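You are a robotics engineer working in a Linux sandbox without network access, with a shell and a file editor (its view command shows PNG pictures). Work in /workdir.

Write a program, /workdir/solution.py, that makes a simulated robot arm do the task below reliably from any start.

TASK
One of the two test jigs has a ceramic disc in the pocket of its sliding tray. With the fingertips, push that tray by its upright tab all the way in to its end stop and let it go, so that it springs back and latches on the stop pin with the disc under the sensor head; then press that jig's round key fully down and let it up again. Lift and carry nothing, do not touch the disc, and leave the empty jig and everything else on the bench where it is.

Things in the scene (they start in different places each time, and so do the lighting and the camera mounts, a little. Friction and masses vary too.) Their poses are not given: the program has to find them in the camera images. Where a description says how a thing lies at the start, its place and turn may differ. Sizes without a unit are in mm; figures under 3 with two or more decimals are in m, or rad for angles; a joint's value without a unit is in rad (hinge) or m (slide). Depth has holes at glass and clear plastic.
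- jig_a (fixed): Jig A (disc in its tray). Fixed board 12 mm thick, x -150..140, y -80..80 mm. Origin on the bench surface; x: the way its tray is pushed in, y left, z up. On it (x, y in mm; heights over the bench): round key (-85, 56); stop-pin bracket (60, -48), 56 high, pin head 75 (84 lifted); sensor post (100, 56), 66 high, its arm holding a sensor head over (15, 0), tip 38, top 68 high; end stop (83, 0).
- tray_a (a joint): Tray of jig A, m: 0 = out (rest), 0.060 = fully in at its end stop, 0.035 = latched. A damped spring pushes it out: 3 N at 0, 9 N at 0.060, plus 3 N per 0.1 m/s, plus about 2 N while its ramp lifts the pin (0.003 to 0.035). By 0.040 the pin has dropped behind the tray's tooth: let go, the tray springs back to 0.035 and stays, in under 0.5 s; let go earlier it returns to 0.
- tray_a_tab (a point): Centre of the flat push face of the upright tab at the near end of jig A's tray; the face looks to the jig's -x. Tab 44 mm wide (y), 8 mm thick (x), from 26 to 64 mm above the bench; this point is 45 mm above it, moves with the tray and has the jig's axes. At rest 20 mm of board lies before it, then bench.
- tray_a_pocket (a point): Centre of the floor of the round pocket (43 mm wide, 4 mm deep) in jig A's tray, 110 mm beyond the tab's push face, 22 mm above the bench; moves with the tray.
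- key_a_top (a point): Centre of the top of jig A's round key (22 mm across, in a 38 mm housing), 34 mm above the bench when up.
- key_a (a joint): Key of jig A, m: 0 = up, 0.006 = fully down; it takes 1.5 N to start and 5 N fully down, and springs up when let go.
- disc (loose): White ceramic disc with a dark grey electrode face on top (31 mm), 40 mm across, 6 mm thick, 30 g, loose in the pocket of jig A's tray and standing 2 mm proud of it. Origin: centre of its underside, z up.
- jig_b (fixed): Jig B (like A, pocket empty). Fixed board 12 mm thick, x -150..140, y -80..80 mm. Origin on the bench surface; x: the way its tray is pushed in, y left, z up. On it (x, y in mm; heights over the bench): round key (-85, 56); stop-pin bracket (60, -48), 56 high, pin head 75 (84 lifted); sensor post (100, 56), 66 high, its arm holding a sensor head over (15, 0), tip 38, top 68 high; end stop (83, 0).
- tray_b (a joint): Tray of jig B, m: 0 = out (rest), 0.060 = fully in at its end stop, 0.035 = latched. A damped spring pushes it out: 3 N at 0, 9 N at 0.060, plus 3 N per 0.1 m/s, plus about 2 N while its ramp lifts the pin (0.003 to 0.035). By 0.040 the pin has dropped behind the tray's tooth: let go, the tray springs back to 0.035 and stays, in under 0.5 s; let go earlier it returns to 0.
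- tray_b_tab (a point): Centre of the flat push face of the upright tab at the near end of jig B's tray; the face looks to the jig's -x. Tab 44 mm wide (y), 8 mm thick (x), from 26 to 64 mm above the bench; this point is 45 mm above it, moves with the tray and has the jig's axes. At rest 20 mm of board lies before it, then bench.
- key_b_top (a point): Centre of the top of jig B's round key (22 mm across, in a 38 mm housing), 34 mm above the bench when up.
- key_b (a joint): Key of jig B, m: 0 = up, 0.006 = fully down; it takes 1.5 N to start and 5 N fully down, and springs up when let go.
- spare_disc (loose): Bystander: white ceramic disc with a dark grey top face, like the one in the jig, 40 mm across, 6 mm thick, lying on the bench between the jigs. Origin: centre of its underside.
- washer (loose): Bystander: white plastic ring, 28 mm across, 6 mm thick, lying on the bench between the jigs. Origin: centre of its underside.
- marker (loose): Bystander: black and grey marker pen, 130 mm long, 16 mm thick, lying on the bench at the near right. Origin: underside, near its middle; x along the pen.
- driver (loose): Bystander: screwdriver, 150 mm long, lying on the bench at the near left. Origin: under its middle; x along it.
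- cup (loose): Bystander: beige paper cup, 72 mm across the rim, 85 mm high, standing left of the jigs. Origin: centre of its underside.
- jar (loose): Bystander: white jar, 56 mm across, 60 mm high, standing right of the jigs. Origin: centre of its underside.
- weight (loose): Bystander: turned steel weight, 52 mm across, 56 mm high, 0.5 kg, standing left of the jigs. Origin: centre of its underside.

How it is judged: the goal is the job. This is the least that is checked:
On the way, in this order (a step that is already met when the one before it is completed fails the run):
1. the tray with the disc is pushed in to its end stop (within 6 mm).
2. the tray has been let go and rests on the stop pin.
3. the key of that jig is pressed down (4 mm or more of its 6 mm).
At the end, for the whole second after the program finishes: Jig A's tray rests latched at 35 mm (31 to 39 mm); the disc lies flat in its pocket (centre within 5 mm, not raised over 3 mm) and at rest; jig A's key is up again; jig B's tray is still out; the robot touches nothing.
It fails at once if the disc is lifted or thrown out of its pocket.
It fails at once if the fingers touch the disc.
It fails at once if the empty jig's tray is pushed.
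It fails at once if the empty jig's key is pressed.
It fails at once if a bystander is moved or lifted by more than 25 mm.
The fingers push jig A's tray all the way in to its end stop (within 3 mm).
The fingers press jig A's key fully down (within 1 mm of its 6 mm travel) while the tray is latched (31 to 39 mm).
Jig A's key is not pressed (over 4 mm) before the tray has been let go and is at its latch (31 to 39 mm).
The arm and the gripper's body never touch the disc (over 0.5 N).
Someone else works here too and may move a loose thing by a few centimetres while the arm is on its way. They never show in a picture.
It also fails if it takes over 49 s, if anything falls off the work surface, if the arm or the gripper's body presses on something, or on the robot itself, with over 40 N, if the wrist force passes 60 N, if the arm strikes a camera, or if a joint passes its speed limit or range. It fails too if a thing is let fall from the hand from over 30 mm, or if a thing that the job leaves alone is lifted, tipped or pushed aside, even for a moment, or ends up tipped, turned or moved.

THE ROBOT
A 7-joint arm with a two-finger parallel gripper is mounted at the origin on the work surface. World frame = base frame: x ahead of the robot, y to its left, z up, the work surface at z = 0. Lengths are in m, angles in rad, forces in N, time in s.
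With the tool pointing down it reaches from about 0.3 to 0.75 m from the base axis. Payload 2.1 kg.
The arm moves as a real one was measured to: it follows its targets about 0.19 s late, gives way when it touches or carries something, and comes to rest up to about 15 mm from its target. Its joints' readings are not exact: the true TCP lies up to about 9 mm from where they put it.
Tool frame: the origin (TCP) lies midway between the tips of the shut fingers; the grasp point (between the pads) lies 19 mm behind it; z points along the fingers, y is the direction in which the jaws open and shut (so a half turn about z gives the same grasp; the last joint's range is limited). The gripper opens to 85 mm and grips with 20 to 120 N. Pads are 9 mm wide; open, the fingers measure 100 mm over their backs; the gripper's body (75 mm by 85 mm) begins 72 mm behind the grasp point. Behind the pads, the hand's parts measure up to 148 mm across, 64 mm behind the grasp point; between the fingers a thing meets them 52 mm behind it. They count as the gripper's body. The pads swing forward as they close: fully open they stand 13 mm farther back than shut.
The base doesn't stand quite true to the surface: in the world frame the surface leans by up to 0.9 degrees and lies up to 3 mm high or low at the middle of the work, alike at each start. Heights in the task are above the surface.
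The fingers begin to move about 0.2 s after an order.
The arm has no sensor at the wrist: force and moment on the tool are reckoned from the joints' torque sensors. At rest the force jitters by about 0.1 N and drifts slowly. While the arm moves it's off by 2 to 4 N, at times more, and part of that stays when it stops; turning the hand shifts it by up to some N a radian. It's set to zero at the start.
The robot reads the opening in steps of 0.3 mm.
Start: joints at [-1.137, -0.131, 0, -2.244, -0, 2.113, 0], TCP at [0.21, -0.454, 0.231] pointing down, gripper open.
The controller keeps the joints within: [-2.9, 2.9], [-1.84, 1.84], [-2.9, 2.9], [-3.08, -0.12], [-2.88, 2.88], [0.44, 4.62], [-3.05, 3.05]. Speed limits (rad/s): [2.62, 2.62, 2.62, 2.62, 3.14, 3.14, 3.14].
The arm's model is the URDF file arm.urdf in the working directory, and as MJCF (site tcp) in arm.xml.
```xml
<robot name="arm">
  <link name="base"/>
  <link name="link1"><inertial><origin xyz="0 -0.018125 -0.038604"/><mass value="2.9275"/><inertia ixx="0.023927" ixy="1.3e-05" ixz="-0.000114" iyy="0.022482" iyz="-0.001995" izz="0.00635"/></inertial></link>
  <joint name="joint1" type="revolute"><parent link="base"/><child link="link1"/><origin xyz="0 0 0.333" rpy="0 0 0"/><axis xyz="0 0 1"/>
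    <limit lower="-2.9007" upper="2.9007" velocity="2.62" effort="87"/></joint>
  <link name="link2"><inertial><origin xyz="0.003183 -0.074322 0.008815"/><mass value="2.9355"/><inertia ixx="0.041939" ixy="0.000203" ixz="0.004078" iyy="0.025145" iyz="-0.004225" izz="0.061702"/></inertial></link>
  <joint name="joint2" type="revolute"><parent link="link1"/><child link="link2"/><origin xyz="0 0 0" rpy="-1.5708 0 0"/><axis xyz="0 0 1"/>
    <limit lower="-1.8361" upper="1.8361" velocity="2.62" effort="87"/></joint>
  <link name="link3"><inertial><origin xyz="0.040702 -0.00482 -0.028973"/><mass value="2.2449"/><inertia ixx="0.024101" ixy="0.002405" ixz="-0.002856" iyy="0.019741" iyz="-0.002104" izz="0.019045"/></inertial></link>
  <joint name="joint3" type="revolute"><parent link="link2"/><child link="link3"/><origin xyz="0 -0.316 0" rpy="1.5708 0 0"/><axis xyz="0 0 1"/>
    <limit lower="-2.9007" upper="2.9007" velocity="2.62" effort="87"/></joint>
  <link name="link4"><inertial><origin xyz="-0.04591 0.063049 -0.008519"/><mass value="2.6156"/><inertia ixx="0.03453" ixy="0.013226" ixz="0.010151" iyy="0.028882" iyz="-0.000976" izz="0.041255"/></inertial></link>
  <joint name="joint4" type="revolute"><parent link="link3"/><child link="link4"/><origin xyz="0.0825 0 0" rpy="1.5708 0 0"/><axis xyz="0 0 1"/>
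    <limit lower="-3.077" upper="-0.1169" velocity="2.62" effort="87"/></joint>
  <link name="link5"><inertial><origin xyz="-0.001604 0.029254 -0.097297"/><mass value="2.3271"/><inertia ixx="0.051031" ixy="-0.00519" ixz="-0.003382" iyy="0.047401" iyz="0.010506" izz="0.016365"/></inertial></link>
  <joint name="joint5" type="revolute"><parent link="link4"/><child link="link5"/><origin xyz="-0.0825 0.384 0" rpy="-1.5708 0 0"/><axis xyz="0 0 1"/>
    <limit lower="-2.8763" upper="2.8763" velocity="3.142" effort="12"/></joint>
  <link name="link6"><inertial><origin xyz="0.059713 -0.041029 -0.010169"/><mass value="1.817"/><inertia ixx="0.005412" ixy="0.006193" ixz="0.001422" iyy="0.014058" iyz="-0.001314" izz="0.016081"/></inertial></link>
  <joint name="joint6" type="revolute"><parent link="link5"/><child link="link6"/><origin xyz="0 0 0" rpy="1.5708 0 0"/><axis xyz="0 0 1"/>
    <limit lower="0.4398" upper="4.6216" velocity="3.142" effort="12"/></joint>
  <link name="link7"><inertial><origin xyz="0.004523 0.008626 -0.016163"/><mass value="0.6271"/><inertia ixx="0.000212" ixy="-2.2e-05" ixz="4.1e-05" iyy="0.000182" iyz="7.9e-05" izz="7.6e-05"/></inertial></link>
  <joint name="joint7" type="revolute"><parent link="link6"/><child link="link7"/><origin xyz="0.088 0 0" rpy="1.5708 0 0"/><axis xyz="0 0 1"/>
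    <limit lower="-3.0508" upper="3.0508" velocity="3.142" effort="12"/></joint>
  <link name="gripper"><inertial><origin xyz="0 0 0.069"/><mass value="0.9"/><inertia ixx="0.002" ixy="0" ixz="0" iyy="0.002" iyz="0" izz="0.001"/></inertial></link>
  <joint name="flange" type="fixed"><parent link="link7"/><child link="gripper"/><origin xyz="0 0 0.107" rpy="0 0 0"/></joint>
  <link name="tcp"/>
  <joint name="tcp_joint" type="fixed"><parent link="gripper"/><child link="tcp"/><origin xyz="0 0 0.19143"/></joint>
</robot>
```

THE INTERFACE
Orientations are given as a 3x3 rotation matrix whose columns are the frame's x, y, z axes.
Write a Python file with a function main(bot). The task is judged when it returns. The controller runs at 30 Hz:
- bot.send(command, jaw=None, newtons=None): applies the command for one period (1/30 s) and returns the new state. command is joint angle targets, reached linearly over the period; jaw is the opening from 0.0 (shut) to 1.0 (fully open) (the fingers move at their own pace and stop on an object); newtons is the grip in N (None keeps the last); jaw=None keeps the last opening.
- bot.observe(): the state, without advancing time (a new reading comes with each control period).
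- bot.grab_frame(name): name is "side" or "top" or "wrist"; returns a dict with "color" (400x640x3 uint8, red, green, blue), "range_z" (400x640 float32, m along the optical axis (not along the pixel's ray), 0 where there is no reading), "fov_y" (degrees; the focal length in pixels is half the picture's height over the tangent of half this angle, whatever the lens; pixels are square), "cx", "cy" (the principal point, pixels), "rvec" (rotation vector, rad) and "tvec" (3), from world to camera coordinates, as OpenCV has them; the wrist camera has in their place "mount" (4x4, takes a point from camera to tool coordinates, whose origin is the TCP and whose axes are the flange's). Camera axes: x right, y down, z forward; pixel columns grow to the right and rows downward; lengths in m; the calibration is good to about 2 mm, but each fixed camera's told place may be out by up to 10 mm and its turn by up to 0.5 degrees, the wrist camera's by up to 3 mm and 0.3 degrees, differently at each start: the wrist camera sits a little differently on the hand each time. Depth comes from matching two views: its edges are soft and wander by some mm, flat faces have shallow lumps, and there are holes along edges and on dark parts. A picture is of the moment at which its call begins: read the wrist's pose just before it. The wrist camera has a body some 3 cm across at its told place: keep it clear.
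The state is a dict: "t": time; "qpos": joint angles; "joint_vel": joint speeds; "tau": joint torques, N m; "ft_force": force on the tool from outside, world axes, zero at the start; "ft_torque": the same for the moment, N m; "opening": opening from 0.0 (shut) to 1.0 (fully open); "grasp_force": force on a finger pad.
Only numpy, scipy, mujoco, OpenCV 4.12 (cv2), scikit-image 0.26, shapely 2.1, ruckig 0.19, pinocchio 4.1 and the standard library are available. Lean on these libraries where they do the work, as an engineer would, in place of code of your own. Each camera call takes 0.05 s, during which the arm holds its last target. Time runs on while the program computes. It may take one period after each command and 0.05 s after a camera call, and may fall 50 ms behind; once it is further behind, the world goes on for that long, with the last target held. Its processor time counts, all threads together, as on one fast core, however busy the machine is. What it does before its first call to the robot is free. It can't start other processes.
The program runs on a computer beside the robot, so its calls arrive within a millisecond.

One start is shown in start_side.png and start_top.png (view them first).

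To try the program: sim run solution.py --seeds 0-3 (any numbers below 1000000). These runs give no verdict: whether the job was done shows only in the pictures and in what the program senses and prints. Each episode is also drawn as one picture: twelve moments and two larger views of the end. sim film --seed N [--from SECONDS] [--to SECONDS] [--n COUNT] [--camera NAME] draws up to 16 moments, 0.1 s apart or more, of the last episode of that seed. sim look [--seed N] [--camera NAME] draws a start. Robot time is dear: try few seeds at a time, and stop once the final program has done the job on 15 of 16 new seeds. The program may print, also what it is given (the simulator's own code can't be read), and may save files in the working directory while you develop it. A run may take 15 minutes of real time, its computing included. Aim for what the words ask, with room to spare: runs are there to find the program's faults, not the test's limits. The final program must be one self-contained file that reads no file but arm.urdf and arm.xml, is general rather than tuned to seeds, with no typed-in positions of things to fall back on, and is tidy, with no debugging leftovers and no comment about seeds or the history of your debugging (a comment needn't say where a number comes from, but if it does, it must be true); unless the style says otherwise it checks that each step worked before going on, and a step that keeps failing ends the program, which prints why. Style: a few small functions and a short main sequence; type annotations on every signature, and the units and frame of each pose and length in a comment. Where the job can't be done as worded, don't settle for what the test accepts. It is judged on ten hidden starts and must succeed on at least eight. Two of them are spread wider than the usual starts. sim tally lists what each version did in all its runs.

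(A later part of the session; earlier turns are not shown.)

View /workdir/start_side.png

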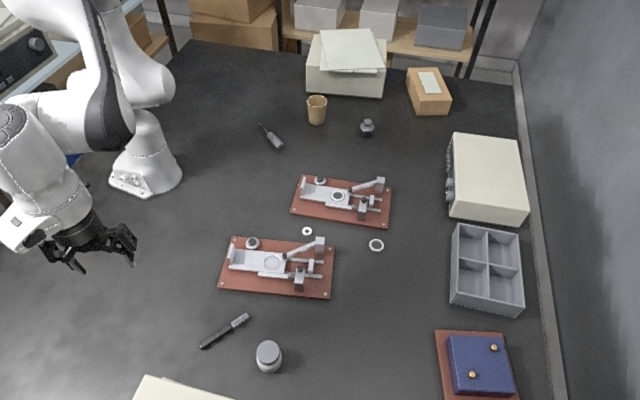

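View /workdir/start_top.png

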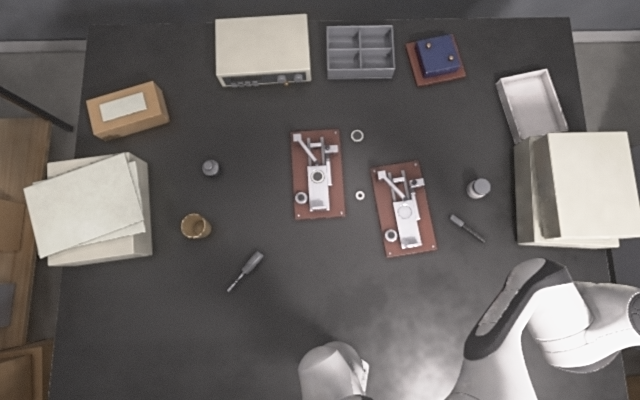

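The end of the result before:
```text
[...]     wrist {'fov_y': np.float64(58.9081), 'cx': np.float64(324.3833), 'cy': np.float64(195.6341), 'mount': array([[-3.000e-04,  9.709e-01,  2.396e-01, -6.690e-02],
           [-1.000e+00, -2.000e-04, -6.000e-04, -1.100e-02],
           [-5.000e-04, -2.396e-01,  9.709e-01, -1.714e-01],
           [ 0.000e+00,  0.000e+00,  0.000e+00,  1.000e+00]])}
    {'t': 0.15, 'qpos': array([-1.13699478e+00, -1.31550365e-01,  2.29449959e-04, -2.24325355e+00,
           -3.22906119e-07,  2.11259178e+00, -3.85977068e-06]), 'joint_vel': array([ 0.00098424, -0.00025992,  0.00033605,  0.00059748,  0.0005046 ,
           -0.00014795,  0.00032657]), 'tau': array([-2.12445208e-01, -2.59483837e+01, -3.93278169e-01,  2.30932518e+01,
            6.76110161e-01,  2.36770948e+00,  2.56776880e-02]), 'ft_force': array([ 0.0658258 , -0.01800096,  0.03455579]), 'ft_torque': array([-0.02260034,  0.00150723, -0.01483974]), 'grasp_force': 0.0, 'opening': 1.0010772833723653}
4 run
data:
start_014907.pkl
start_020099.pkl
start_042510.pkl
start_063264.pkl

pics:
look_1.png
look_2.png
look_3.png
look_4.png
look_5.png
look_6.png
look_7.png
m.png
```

```bash
cd /workdir; cat > dev/v1.py <<'E'
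import pickle,glob,cv2,numpy as np
rows=[]
for f in sorted(glob.glob('data/start*')):
    d=pickle.load(open(f,'rb'));fr=d['top']
    for n in('top','side'):
        R=cv2.Rodrigues(d[n]['rvec'])[0];print(n,-R.T@d[n]['tvec'])
    z=fr['range_z'];fo=200/np.tan(np.radians(fr['fov_y'])/2);v,u=np.indices(z.shape)
    P=np.dstack([(u-fr['cx'])/fo*z,(v-fr['cy'])/fo*z,z]);R=cv2.Rodrigues(fr['rvec'])[0]
    W=(P-fr['tvec'])@R
    h=cv2.applyColorMap(np.clip((W[...,2]+.02)/.1*255,0,255).astype('u1'),cv2.COLORMAP_TURBO);h[z==0]=0
    c=fr['color'][...,::-1]
    s=np.s_[90:270,220:460]
    rows.append(cv2.resize(np.hstack([c[s],h[s]]),None,fx=2.5,fy=2.5,interpolation=cv2.INTER_CUBIC))
cv2.imwrite('pics/m.png',np.vstack(rows))
E
python3 dev/v1.py
```

View /workdir/pics/m.png

```text
top [0.2981943  0.00578701 1.20280193]
side [ 0.68438954 -0.72684676  0.88124018]
top [ 0.27320908 -0.00583875  1.19273202]
side [ 0.71926405 -0.77019122  0.90878641]
top [0.26983806 0.00706241 1.19352002]
side [ 0.70420478 -0.74040977  0.89457555]
top [0.28457068 0.02151595 1.20505758]
side [ 0.70228377 -0.73508737  0.91752852]
```

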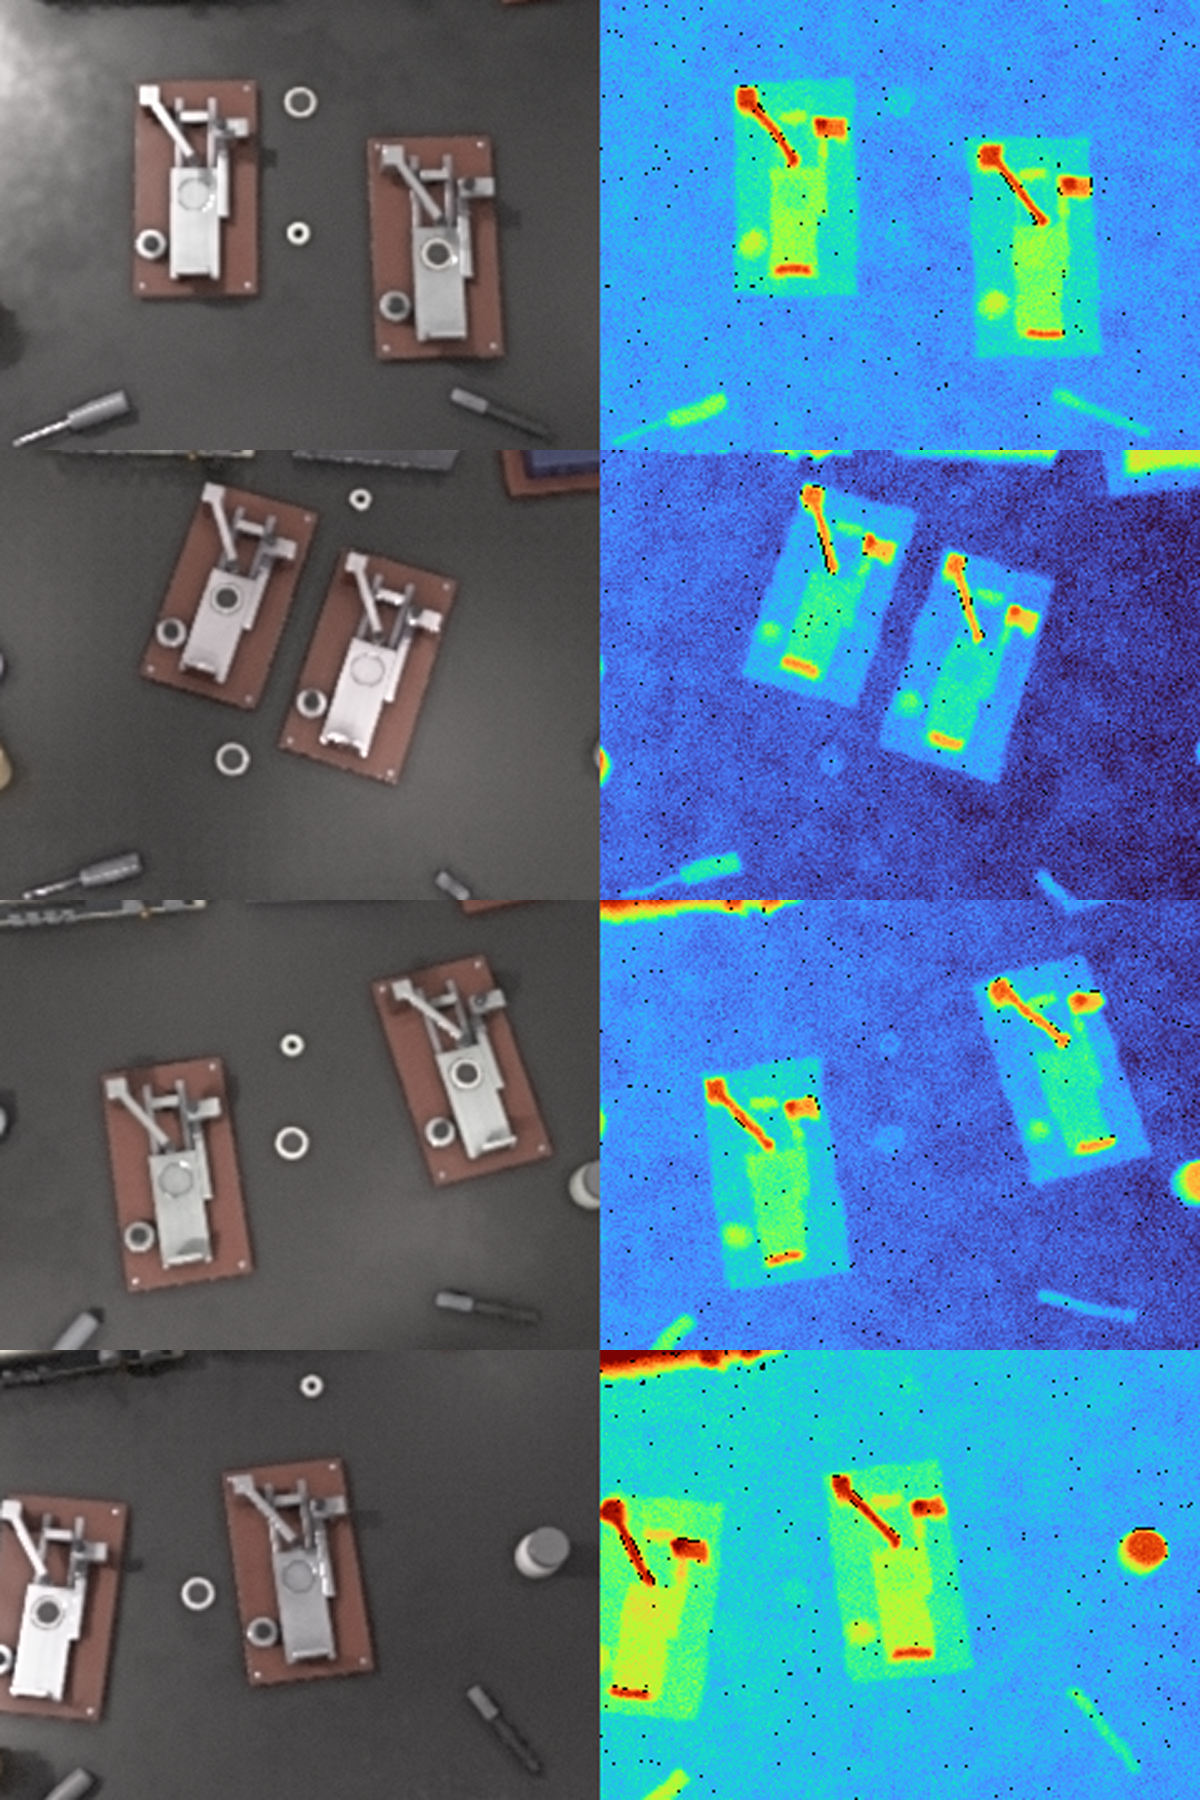

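```bash
cd /workdir; cat > dev/explore.py <<'E'
import pickle, numpy as np, cv2, mujoco
from scipy.spatial.transform import Rotation as Rot
M=mujoco.MjModel.from_xml_path('arm.xml');D=mujoco.MjData(M)
def fk(q):
    D.qpos[:]=q;mujoco.mj_kinematics(M,D);mujoco.mj_comPos(M,D)
    T=np.eye(4);T[:3,:3]=D.site_xmat[0].reshape(3,3);T[:3,3]=D.site_xpos[0];return T
def ik(T,q):
    q=q.copy();J=np.zeros((6,7))
    for _ in range(50):
        C=fk(q);e=np.r_[T[:3,3]-C[:3,3],Rot.from_matrix(T[:3,:3]@C[:3,:3].T).as_rotvec()]
        if np.abs(e).max()<1e-5:break
        mujoco.mj_jacSite(M,D,J[:3],J[3:],0);J[:,2]=0
        q+=np.clip(J.T@np.linalg.solve(J@J.T+1e-5*np.eye(6),e),-.3,.3)
    return q
def pose(p,yaw):
    T=np.eye(4);T[:3,:3]=Rot.from_euler('xz',[np.pi,yaw]).as_matrix();T[:3,3]=p;return T
def main(bot):
    fr=bot.grab_frame('top');out={'top':fr,'w':[],'log':[]}
    z=fr['range_z'];fo=200/np.tan(np.radians(fr['fov_y'])/2);v,u=np.indices(z.shape)
    P=np.dstack([(u-fr['cx'])/fo*z,(v-fr['cy'])/fo*z,z]);R=cv2.Rodrigues(fr['rvec'])[0];W=(P-fr['tvec'])@R
    c=fr['color'].astype(float);red=(c[...,0]>1.3*c[...,1])&(c[...,1]<1.25*c[...,2])&(abs(W[...,2])<.04)&(z>0)
    n,lab=cv2.connectedComponents(cv2.morphologyEx(red.astype('u1'),cv2.MORPH_CLOSE,np.ones((3,3))))
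    js=[]
    for i in range(1,n):
        p=W[(lab==i)&red][:,:2].astype('f4')
        if len(p)<500:continue
        ce,(a,b),an=cv2.minAreaRect(p)
        if a<b:a,b,an=b,a,an+90
        an=np.radians((an+90)%180-90)
        if abs(a-.29)<.03 and abs(b-.16)<.03:
            ex=np.array([np.cos(an),np.sin(an)]);o=np.array(ce)+.005*ex
            g=c[np.linalg.norm(W[...,:2]-(o-.02*ex),axis=2)<.01].mean();js.append((g,o,an))
    print(js);g,o,an=min(js,key=lambda j:j[0]);out['jig']=(o,an)
    Rz=Rot.from_euler('z',an).as_matrix();o=np.r_[o,0]
    q=bot.observe()['qpos'].copy()
    def go(p,T,dy=0):
        nonlocal q
        q1=ik(pose(o+Rz@p,an+dy),q)
        for k in range(1,int(T*30)+25):
            s=min(1,k/(T*30));s=s**3*(10-15*s+6*s*s);cm=q+(q1-q)*s
            st=bot.send(cm,jaw=0.0,newtons=40);out['log'].append((cm,st))
        q=q1;st=bot.observe();C=fk(st['qpos'])
        print(p,'err',np.round((C[:3,3]-fk(q)[:3,3])*1e3,1),np.round((st['qpos']-q)*1e3,1),np.round(st['ft_force'],1))
        out['w'].append((C,bot.grab_frame('wrist'),bot.grab_frame('side')))
    go([-.03,0,.20],2.5);go([-.06,0,.13],1.2);go([-.085,.056,.09],1.2);go([-.085,.056,.06],1);go([-.085,.056,.1],.8);go([-.16,0,.1],1.2)
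    pickle.dump(out,open('/workdir/data/ex_%06d.pkl'%int(abs(fr['tvec'][0])*1e6),'wb'))
E
sim run dev/explore.py --seeds 1-3
cat > dev/v2.py <<'E'
import pickle,glob,cv2,numpy as np,sys
d=pickle.load(open(sorted(glob.glob('data/ex*'))[int(sys.argv[1])],'rb'));rows=[]
for i in (0,1,3,5):
    C,fr,_=d['w'][i]
    z=fr['range_z'];fo=200/np.tan(np.radians(fr['fov_y'])/2);v,u=np.indices(z.shape)
    P=np.dstack([(u-fr['cx'])/fo*z,(v-fr['cy'])/fo*z,z]);T=C@fr['mount'];W=P@T[:3,:3].T+T[:3,3]
    h=cv2.applyColorMap(np.clip((W[...,2]+.02)/.11*255,0,255).astype('u1'),cv2.COLORMAP_TURBO);h[z==0]=0
    rows.append(np.hstack([fr['color'][...,::-1],h]))
cv2.imwrite('pics/m.png',np.vstack(rows))
E
python3 dev/v2.py 0
```

View /workdir/pics/m.png

```text
seed 1: stopped at 0.05 s: the program stopped with an error, or used up its computing time (0.05 s)
  peaks (forces smoothed over 0.04 s; joint_speed as a share of its limit): {'wrist_N': 0.03, 'joint_speed': 0.0}
  printed:
    Traceback (most recent call last):
      File "/workdir/dev/explore.py", line 33, in main
        print(js);g,o,an=min(js,key=lambda j:j[0]);out['jig']=(o,an)
                         ~~~^^^^^^^^^^^^^^^^^^^^^^
    ValueError: min() iterable argument is empty
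    []
seed 2: stopped at 0.05 s: the program stopped with an error, or used up its computing time (0.05 s)
  peaks (forces smoothed over 0.04 s; joint_speed as a share of its limit): {'wrist_N': 0.03, 'joint_speed': 0.0}
  printed:
    Traceback (most recent call last):
      File "/workdir/dev/explore.py", line 33, in main
        print(js);g,o,an=min(js,key=lambda j:j[0]);out['jig']=(o,an)
                         ~~~^^^^^^^^^^^^^^^^^^^^^^
    ValueError: min() iterable argument is empty
    []
seed 3: stopped at 0.05 s: the program stopped with an error, or used up its computing time (0.05 s)
  peaks (forces smoothed over 0.04 s; joint_speed as a share of its limit): {'wrist_N': 0.03, 'joint_speed': 0.0}
  printed:
    Traceback (most recent call last):
      File "/workdir/dev/explore.py", line 33, in main
        print(js);g,o,an=min(js,key=lambda j:j[0]);out['jig']=(o,an)
                         ~~~^^^^^^^^^^^^^^^^^^^^^^
    ValueError: min() iterable argument is empty
    []
3 run
Traceback (most recent call last):
  File "/workdir/dev/v2.py", line 2, in <module>
    d=pickle.load(open(sorted(glob.glob('data/ex*'))[int(sys.argv[1])],'rb'));rows=[]
                       ~~~~~~~~~~~~~~~~~~~~~~~~~~~~~^^^^^^^^^^^^^^^^^^
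IndexError: list index out of range
```

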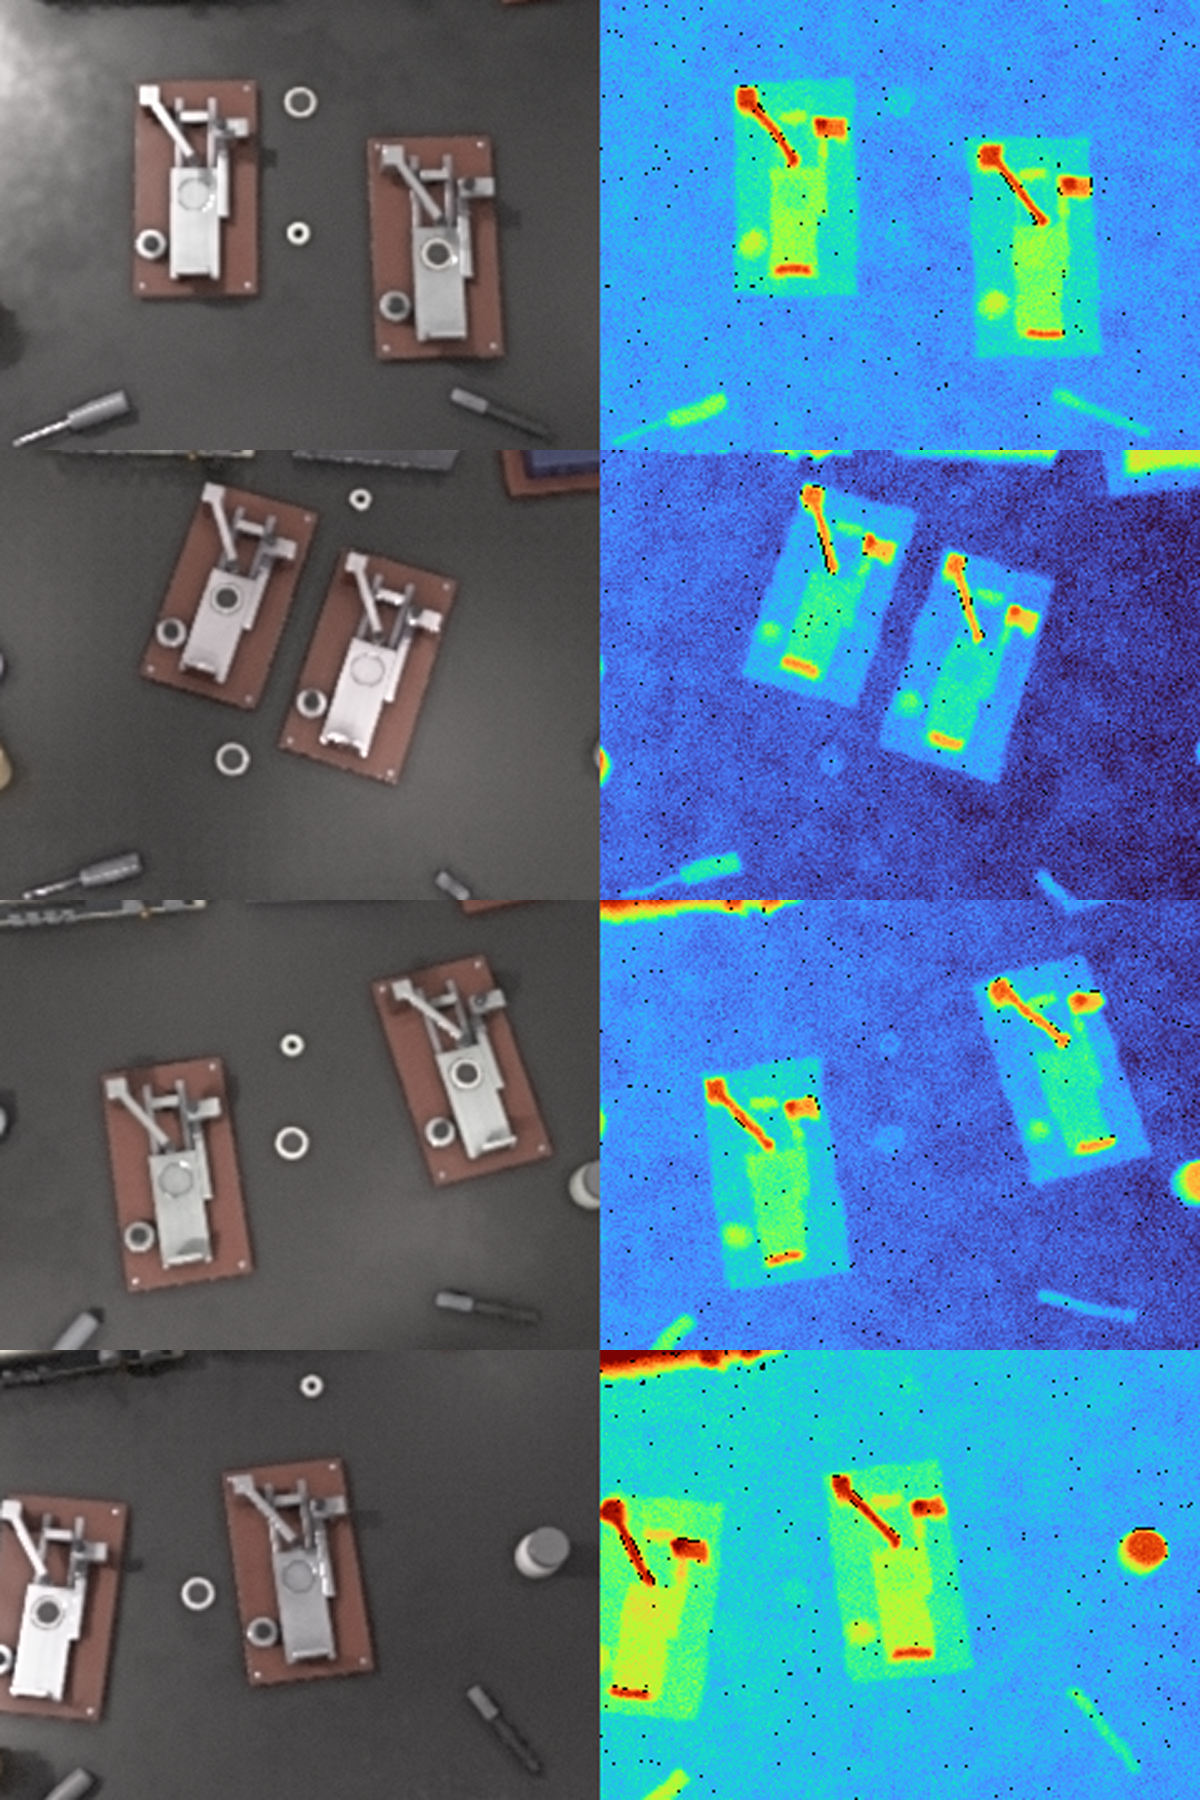

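```bash
cd /workdir; cat > dev/t1.py <<'E'
import pickle,glob,cv2,numpy as np
for f in sorted(glob.glob('data/start*')):
    fr=pickle.load(open(f,'rb'))['top']
    z=fr['range_z'];fo=200/np.tan(np.radians(fr['fov_y'])/2);v,u=np.indices(z.shape)
    P=np.dstack([(u-fr['cx'])/fo*z,(v-fr['cy'])/fo*z,z]);R=cv2.Rodrigues(fr['rvec'])[0];W=(P-fr['tvec'])@R
    c=fr['color'].astype(float);red=(c[...,0]>1.3*c[...,1])&(c[...,1]<1.25*c[...,2])&(abs(W[...,2])<.04)&(z>0)
    n,lab=cv2.connectedComponents(cv2.morphologyEx(red.astype('u1'),cv2.MORPH_CLOSE,np.ones((3,3))))
    print(f)
    for i in range(1,n):
        m=(lab==i)&red;p=W[m][:,:2].astype('f4')
        if len(p)<200:continue
        print(len(p),np.median(c[m],0),cv2.minAreaRect(p),cv2.minAreaRect(np.ascontiguousarray(p*1000))[1])
E
python3 dev/t1.py
```

```text
data/start_014907.pkl
764 [76. 55. 56.] ((0.9800314903259277, -0.3660094141960144), (0.16175690293312073, 0.1751607209444046), 11.877582550048828) (161.75694274902344, 175.16073608398438)
276 [132.  97.  90.] ((0.7431361079216003, 0.09510208666324615), (0.12728413939476013, 0.04195387661457062), 86.99063873291016) (127.28414154052734, 41.95389175415039)
872 [123.5  89.   81. ] ((0.5593790411949158, 0.062401674687862396), (0.13169142603874207, 0.23877079784870148), 56.077049255371094) (131.6914520263672, 238.7707977294922)
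355 [118.  83.  76.] ((0.6636249423027039, -0.22325578331947327), (0.06178108975291252, 0.11601341515779495), 5.363101482391357) (61.78104782104492, 116.01339721679688)
664 [121.  85.  77.] ((0.5765026807785034, -0.14559480547904968), (0.1861265003681183, 0.046766575425863266), 1.3413069248199463) (186.12648010253906, 46.76656723022461)
922 [111.  80.  74.] ((0.4836542308330536, -0.2395647019147873), (0.13023391366004944, 0.23986093699932098), 53.246620178222656) (130.23391723632812, 239.8609161376953)
data/start_020099.pkl
759 [90. 63. 59.] ((0.9693349599838257, -0.35620608925819397), (0.15933823585510254, 0.17007486522197723), 10.186532020568848) (159.3383331298828, 170.07481384277344)
1399 [103.  74.  68.] ((0.6992084383964539, 0.06542502343654633), (0.15213564038276672, 0.30568328499794006), 70.82161712646484) (152.13568115234375, 305.6833190917969)
540 [108.  76.  70.] ((0.7378138303756714, 0.1305951029062271), (0.053212765604257584, 0.16458235681056976), 73.56729125976562) (53.21276092529297, 164.5823516845703)
307 [108.  78.  72.] ((0.7427616119384766, -0.1611248254776001), (0.11854229867458344, 0.050116654485464096), 67.00098419189453) (118.54229736328125, 50.11664581298828)
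621 [111.  80.  74.] ((0.6604135632514954, -0.06405936181545258), (0.053297750651836395, 0.18221473693847656), 76.61640167236328) (53.297752380371094, 182.21475219726562)
861 [128.  94.  87.] ((0.5564029812812805, -0.13530012965202332), (0.12802787125110626, 0.23894459009170532), 40.211795806884766) (128.02786254882812, 238.94459533691406)
data/start_042510.pkl
730 [97. 68. 64.] ((0.9696555733680725, -0.3446079194545746), (0.16691136360168457, 0.17263779044151306), 12.33277702331543) (166.9113311767578, 172.6377716064453)
297 [110.  79.  72.] ((0.7758710384368896, -0.25801441073417664), (0.06621912866830826, 0.10305275022983551), 26.10161018371582) (66.21916198730469, 103.05271911621094)
771 [124.  87.  79.] ((0.6710725426673889, -0.19177080690860748), (0.18862378597259521, 0.05321185290813446), 12.470501899719238) (188.62379455566406, 53.211856842041016)
867 [118.  85.  77.] ((0.5935637950897217, -0.3075266480445862), (0.1402723342180252, 0.23596736788749695), 61.32299041748047) (140.2723388671875, 235.96739196777344)
366 [120.  87.  80.] ((0.6515259146690369, 0.12295889854431152), (0.12997186183929443, 0.05395672097802162), 83.09907531738281) (129.97186279296875, 53.956756591796875)
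614 [133.  94.  85.] ((0.5392475128173828, 0.18626128137111664), (0.16082637012004852, 0.05056064575910568), 2.598210573196411) (160.82640075683594, 50.560646057128906)
1067 [133.  95.  87.] ((0.48807400465011597, 0.12112228572368622), (0.20776483416557312, 0.16035707294940948), 6.115472316741943) (207.76478576660156, 160.35704040527344)
data/start_063264.pkl
640 [92. 68. 67.] ((0.9820693135261536, -0.35643041133880615), (0.158030167222023, 0.1688631922006607), 11.396631240844727) (158.0301513671875, 168.86317443847656)
375 [114.  80.  74.] ((0.7244016528129578, -0.07582972198724747), (0.12849201261997223, 0.05490313470363617), 80.696533203125) (128.4920196533203, 54.90312957763672)
648 [119.  81.  74.] ((0.6226291060447693, 0.002323053777217865), (0.18403516709804535, 0.05020808055996895), 1.7414944171905518) (184.03518676757812, 50.20807647705078)
1270 [123.  90.  84.] ((0.5861175656318665, 0.22157710790634155), (0.29208117723464966, 0.1298125684261322), 1.7530142068862915) (292.0811767578125, 129.8125762939453)
1144 [103.  74.  69.] ((0.5552526116371155, -0.060439810156822205), (0.20897839963436127, 0.16295720636844635), 0.6894012689590454) (208.97840881347656, 162.95718383789062)
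255 [140. 105.  99.] ((0.6343148946762085, 0.3116132318973541), (0.03841353580355644, 0.11995326727628708), 76.83477783203125) (38.41355514526367, 119.9532699584961)
```

```bash
cd /workdir; cat > dev/coarse.py <<'E'
import numpy as np, cv2
from scipy import ndimage
def cloud(fr):
    z=fr['range_z'];fo=200/np.tan(np.radians(fr['fov_y'])/2);v,u=np.indices(z.shape)
    P=np.dstack([(u-fr['cx'])/fo*z,(v-fr['cy'])/fo*z,z]);R=cv2.Rodrigues(fr['rvec'])[0];return (P-fr['tvec'])@R
def relief(x,y):
    h=np.zeros(x.shape,'f4')
    for x0,x1,y0,y1,t in [(-.15,.14,-.08,.08,.012),(-.13,.01,-.03,.03,.026),(-.13,-.122,-.022,.022,.064),(.048,.072,-.068,-.028,.056),(.088,.112,.044,.068,.066),(.078,.088,-.016,.016,.03)]:
        h[(x>=x0)&(x<=x1)&(y>=y0)&(y<=y1)]=t
    h[np.hypot(x+.085,y-.056)<.019]=.03
    s=np.clip(((x-.015)*.085+y*.056)/(.085**2+.056**2),0,1)
    h[np.hypot(x-.015-s*.085,y-s*.056)<.006]=.066
    return h
def find(fr):
    W=cloud(fr);c=fr['color'].astype('f4');red=(c[...,0]-c[...,1])/(c[...,0]+c[...,1]+1)
    cell=.004;lo=np.array([.15,-.7]);sh=(220,350)
    ij=np.round((W[...,:2]-lo)/cell).astype(int);ok=(fr['range_z']>0)&(ij>=0).all(2)&(ij<sh).all(2)
    G=np.full(sh+(2,),np.nan,'f4');G[ij[ok][:,0],ij[ok][:,1]]=np.c_[np.clip(W[ok][:,2],-.03,.1),red[ok]]
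    G=G[tuple(ndimage.distance_transform_edt(np.isnan(G[...,0]),return_distances=False,return_indices=True))]
    r=46;gx,gy=np.mgrid[-r:r+1,-r:r+1]*cell;S=[];ya=np.radians(np.arange(-90,91,3))
    for a in ya:
        x=np.cos(a)*gx+np.sin(a)*gy;y=-np.sin(a)*gx+np.cos(a)*gy
        h=relief(x,y);m=((abs(x+.005)<.157)&(abs(y)<.092)).astype('f4')
        s=sum(np.nan_to_num(cv2.matchTemplate(G[...,k].copy(),t,cv2.TM_CCOEFF_NORMED,mask=m),posinf=0,neginf=0) for k,t in enumerate([h,(h==np.float32(.012)).astype('f4')]))/2
        S.append(s)
    S=np.array(S);out=[]
    for _ in range(3):
        k,i,j=np.unravel_index(S.argmax(),S.shape);o=lo+(np.array([i,j])+r)*cell;an=ya[k]
        ex=np.array([np.cos(an),np.sin(an)]);g=c[np.linalg.norm(W[...,:2]-(o-.02*ex),axis=2)<.01].mean()/c[np.linalg.norm(W[...,:2]-(o-.065*ex),axis=2)<.015].mean()
        out.append((g,o,an,S[k,i,j]));S[:,max(0,i-30):i+30,max(0,j-30):j+30]=-1
    return out
E
cat > dev/t1.py <<'E'
import pickle,glob,time
from coarse import *
cv2.setNumThreads(1)
for f in sorted(glob.glob('data/start*')):
    t=time.process_time();r=find(pickle.load(open(f,'rb'))['top']);print(f,time.process_time()-t)
    for x in r:print('  ',*[np.round(v,3) for v in x])
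E
python3 dev/t1.py
```

```text
data/start_014907.pkl 1.099221768
   0.986 [0.63  0.112] 0.052 0.745
   0.467 [ 0.558 -0.204] 0.0 0.694
   1.023 [0.374 0.436] -0.419 0.22
data/start_020099.pkl 1.05966211
   0.42 [0.714 0.08 ] -0.209 0.763
   0.975 [ 0.634 -0.116] -0.209 0.749
   1.036 [0.358 0.424] -0.733 0.239
data/start_042510.pkl 1.0170638790000002
   0.938 [0.538 0.132] 0.105 0.76
   0.544 [ 0.666 -0.256] 0.209 0.654
   0.927 [0.426 0.456] -0.157 0.231
data/start_063264.pkl 1.075706715
   0.406 [0.594 0.268] -0.209 0.745
   0.96 [ 0.61  -0.056] 0.0 0.725
   1.123 [0.422 0.352] 1.309 0.199
```

```bash
cd /workdir; python3 - <<'E'
s=open('dev/explore.py').read()
a=s.index("    z=fr['range_z']");b=s.index("    print(js)")
s=open('dev/coarse.py').read()+s[:a]+"    js=[j[:3] for j in find(fr)[:2]]\n"+s[b:]
open('dev/explore.py','w').write(s)
E
sim run dev/explore.py --seeds 1-3 && python3 dev/v2.py 0 && cp pics/m.png pics/wrist0.png
```

```text
seed 1: ran (15.68 s, 1.03 s of it while the program computed)
  peaks (forces smoothed over 0.04 s; joint_speed as a share of its limit): {'wrist_N': 0.76, 'joint_speed': 0.21}
  printed:
    [(np.float32(0.9375308), array([0.538, 0.132]), np.float64(0.10471975511965978)), (np.float32(0.5443763), array([ 0.666, -0.256]), np.float64(0.20943951023931956))]
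    [-0.03, 0, 0.2] err [-1.2  3.7 -1.5] [ -4.4 -17.9   8.8 -34.4   0.1  27.7  18.6] [ 1.5  6.4 -1.1]
    [-0.06, 0, 0.13] err [ 2.4  3.1 -1.5] [  4.2  15.2   1.4  23.1   0.1 -21.2  19.9] [0.7 4.8 0.9]
    [-0.085, 0.056, 0.09] err [ 3.2 -2.2 -4.3] [ -3.1  26.6   1.4  33.3   0.1 -22.  -16.7] [2.5 4.6 1. ]
    [-0.085, 0.056, 0.06] err [-1.7 -0.3  1.3] [ -3.1   1.5   1.4  10.    0.2 -21.2 -16.6] [1.2 5.2 1.5]
    [-0.085, 0.056, 0.1] err [ 3.  -2.2 -4.2] [ -3.1   9.2   1.4  -1.    0.1  20.8 -16.6] [ 2.3  4.3 -0.5]
    [-0.16, 0, 0.1] err [ 4.9 -0.7 -4.4] [  4.4  26.5  -1.3  30.1   0.1 -15.3  18.4] [2.5 5.7 0.2]
seed 2: ran (15.7 s, 1.05 s of it while the program computed)
  peaks (forces smoothed over 0.04 s; joint_speed as a share of its limit): {'wrist_N': 1.41, 'joint_speed': 0.46}
  printed:
    [(np.float32(0.40606195), array([0.594, 0.268]), np.float64(-0.20943951023931956)), (np.float32(0.96035403), array([ 0.61 , -0.056]), np.float64(0.0))]
    [-0.03, 0, 0.2] err [-2.3 -2.2 -1.9] [-11.8 -15.8  10.  -30.3   0.1  25.2 -11. ] [0.5 0.3 1.4]
    [-0.06, 0, 0.13] err [-0.  -2.  -0.2] [-13.5   8.6  10.   16.2   0.1 -23.4 -17.6] [-0.1  0.5  1.2]
    [-0.085, 0.056, 0.09] err [-6.6 -5.5  0.7] [-12.1 -15.    9.7 -18.6   0.1  -9.5 -17.1] [-0.3  0.3 -0.4]
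    [-0.085, 0.056, 0.06] err [-5.2 -4.5  0.4] [-12.1  -8.6   9.7  -9.1   0.2 -14.7 -17.1] [-0.6  0.5  0.7]
    [-0.085, 0.056, 0.1] err [ 2.6  0.4 -4.5] [-12.1   8.2   9.7  -2.6   0.1  19.  -17.1] [-0.1  0.1 -0.4]
    [-0.16, 0, 0.1] err [ 3.  -0.6 -3.9] [-14.5  24.6   9.7  28.1   0.1 -23.6 -18.2] [ 1.1  1.  -0.8]
seed 3: ran (15.8 s, 1.15 s of it while the program computed)
  peaks (forces smoothed over 0.04 s; joint_speed as a share of its limit): {'wrist_N': 0.75, 'joint_speed': 0.22}
  printed:
    [(np.float32(0.9858013), array([0.63 , 0.112]), np.float64(0.05235987755982989)), (np.float32(0.46704343), array([ 0.558, -0.204]), np.float64(0.0))]
    [-0.03, 0, 0.2] err [-6.7  4.4 -0.5] [ -6.5 -14.2   9.4 -17.5   0.   -6.7  18.4] [-2.7 -0.4 -1.6]
    [-0.06, 0, 0.13] err [1.3 4.1 0.4] [  5.9   7.6   1.9  15.1   0.  -21.5  21.4] [-0.1 -0.1 -0.8]
    [-0.085, 0.056, 0.09] err [ 2.7 -2.4 -4. ] [ -4.9  26.9   1.9  28.8   0.  -20.1 -17.3] [-1.  -0.6 -1.8]
    [-0.085, 0.056, 0.06] err [-1.7 -1.   1.6] [ -4.9  -0.4   1.9   8.9   0.1 -21.9 -17.3] [-1.5 -0.2 -0.4]
    [-0.085, 0.056, 0.1] err [ 3.  -2.5 -4.5] [ -4.9  13.3   1.9   0.5   0.   21.7 -17.2] [-2.1 -0.1 -2.4]
    [-0.16, 0, 0.1] err [ 4.5  1.  -3.6] [  7.3  26.7  -0.9  25.1  -0.  -13.7  20.5] [-0.7  0.3 -1.5]
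seed 1 drawn, picture: /workdir/pics/film_10_1.png
seed 2 drawn, picture: /workdir/pics/film_10_2.png
seed 3 drawn, picture: /workdir/pics/film_10_3.png
3 run
```

View /workdir/pics/wrist0.png

View /workdir/pics/film_10_3.png

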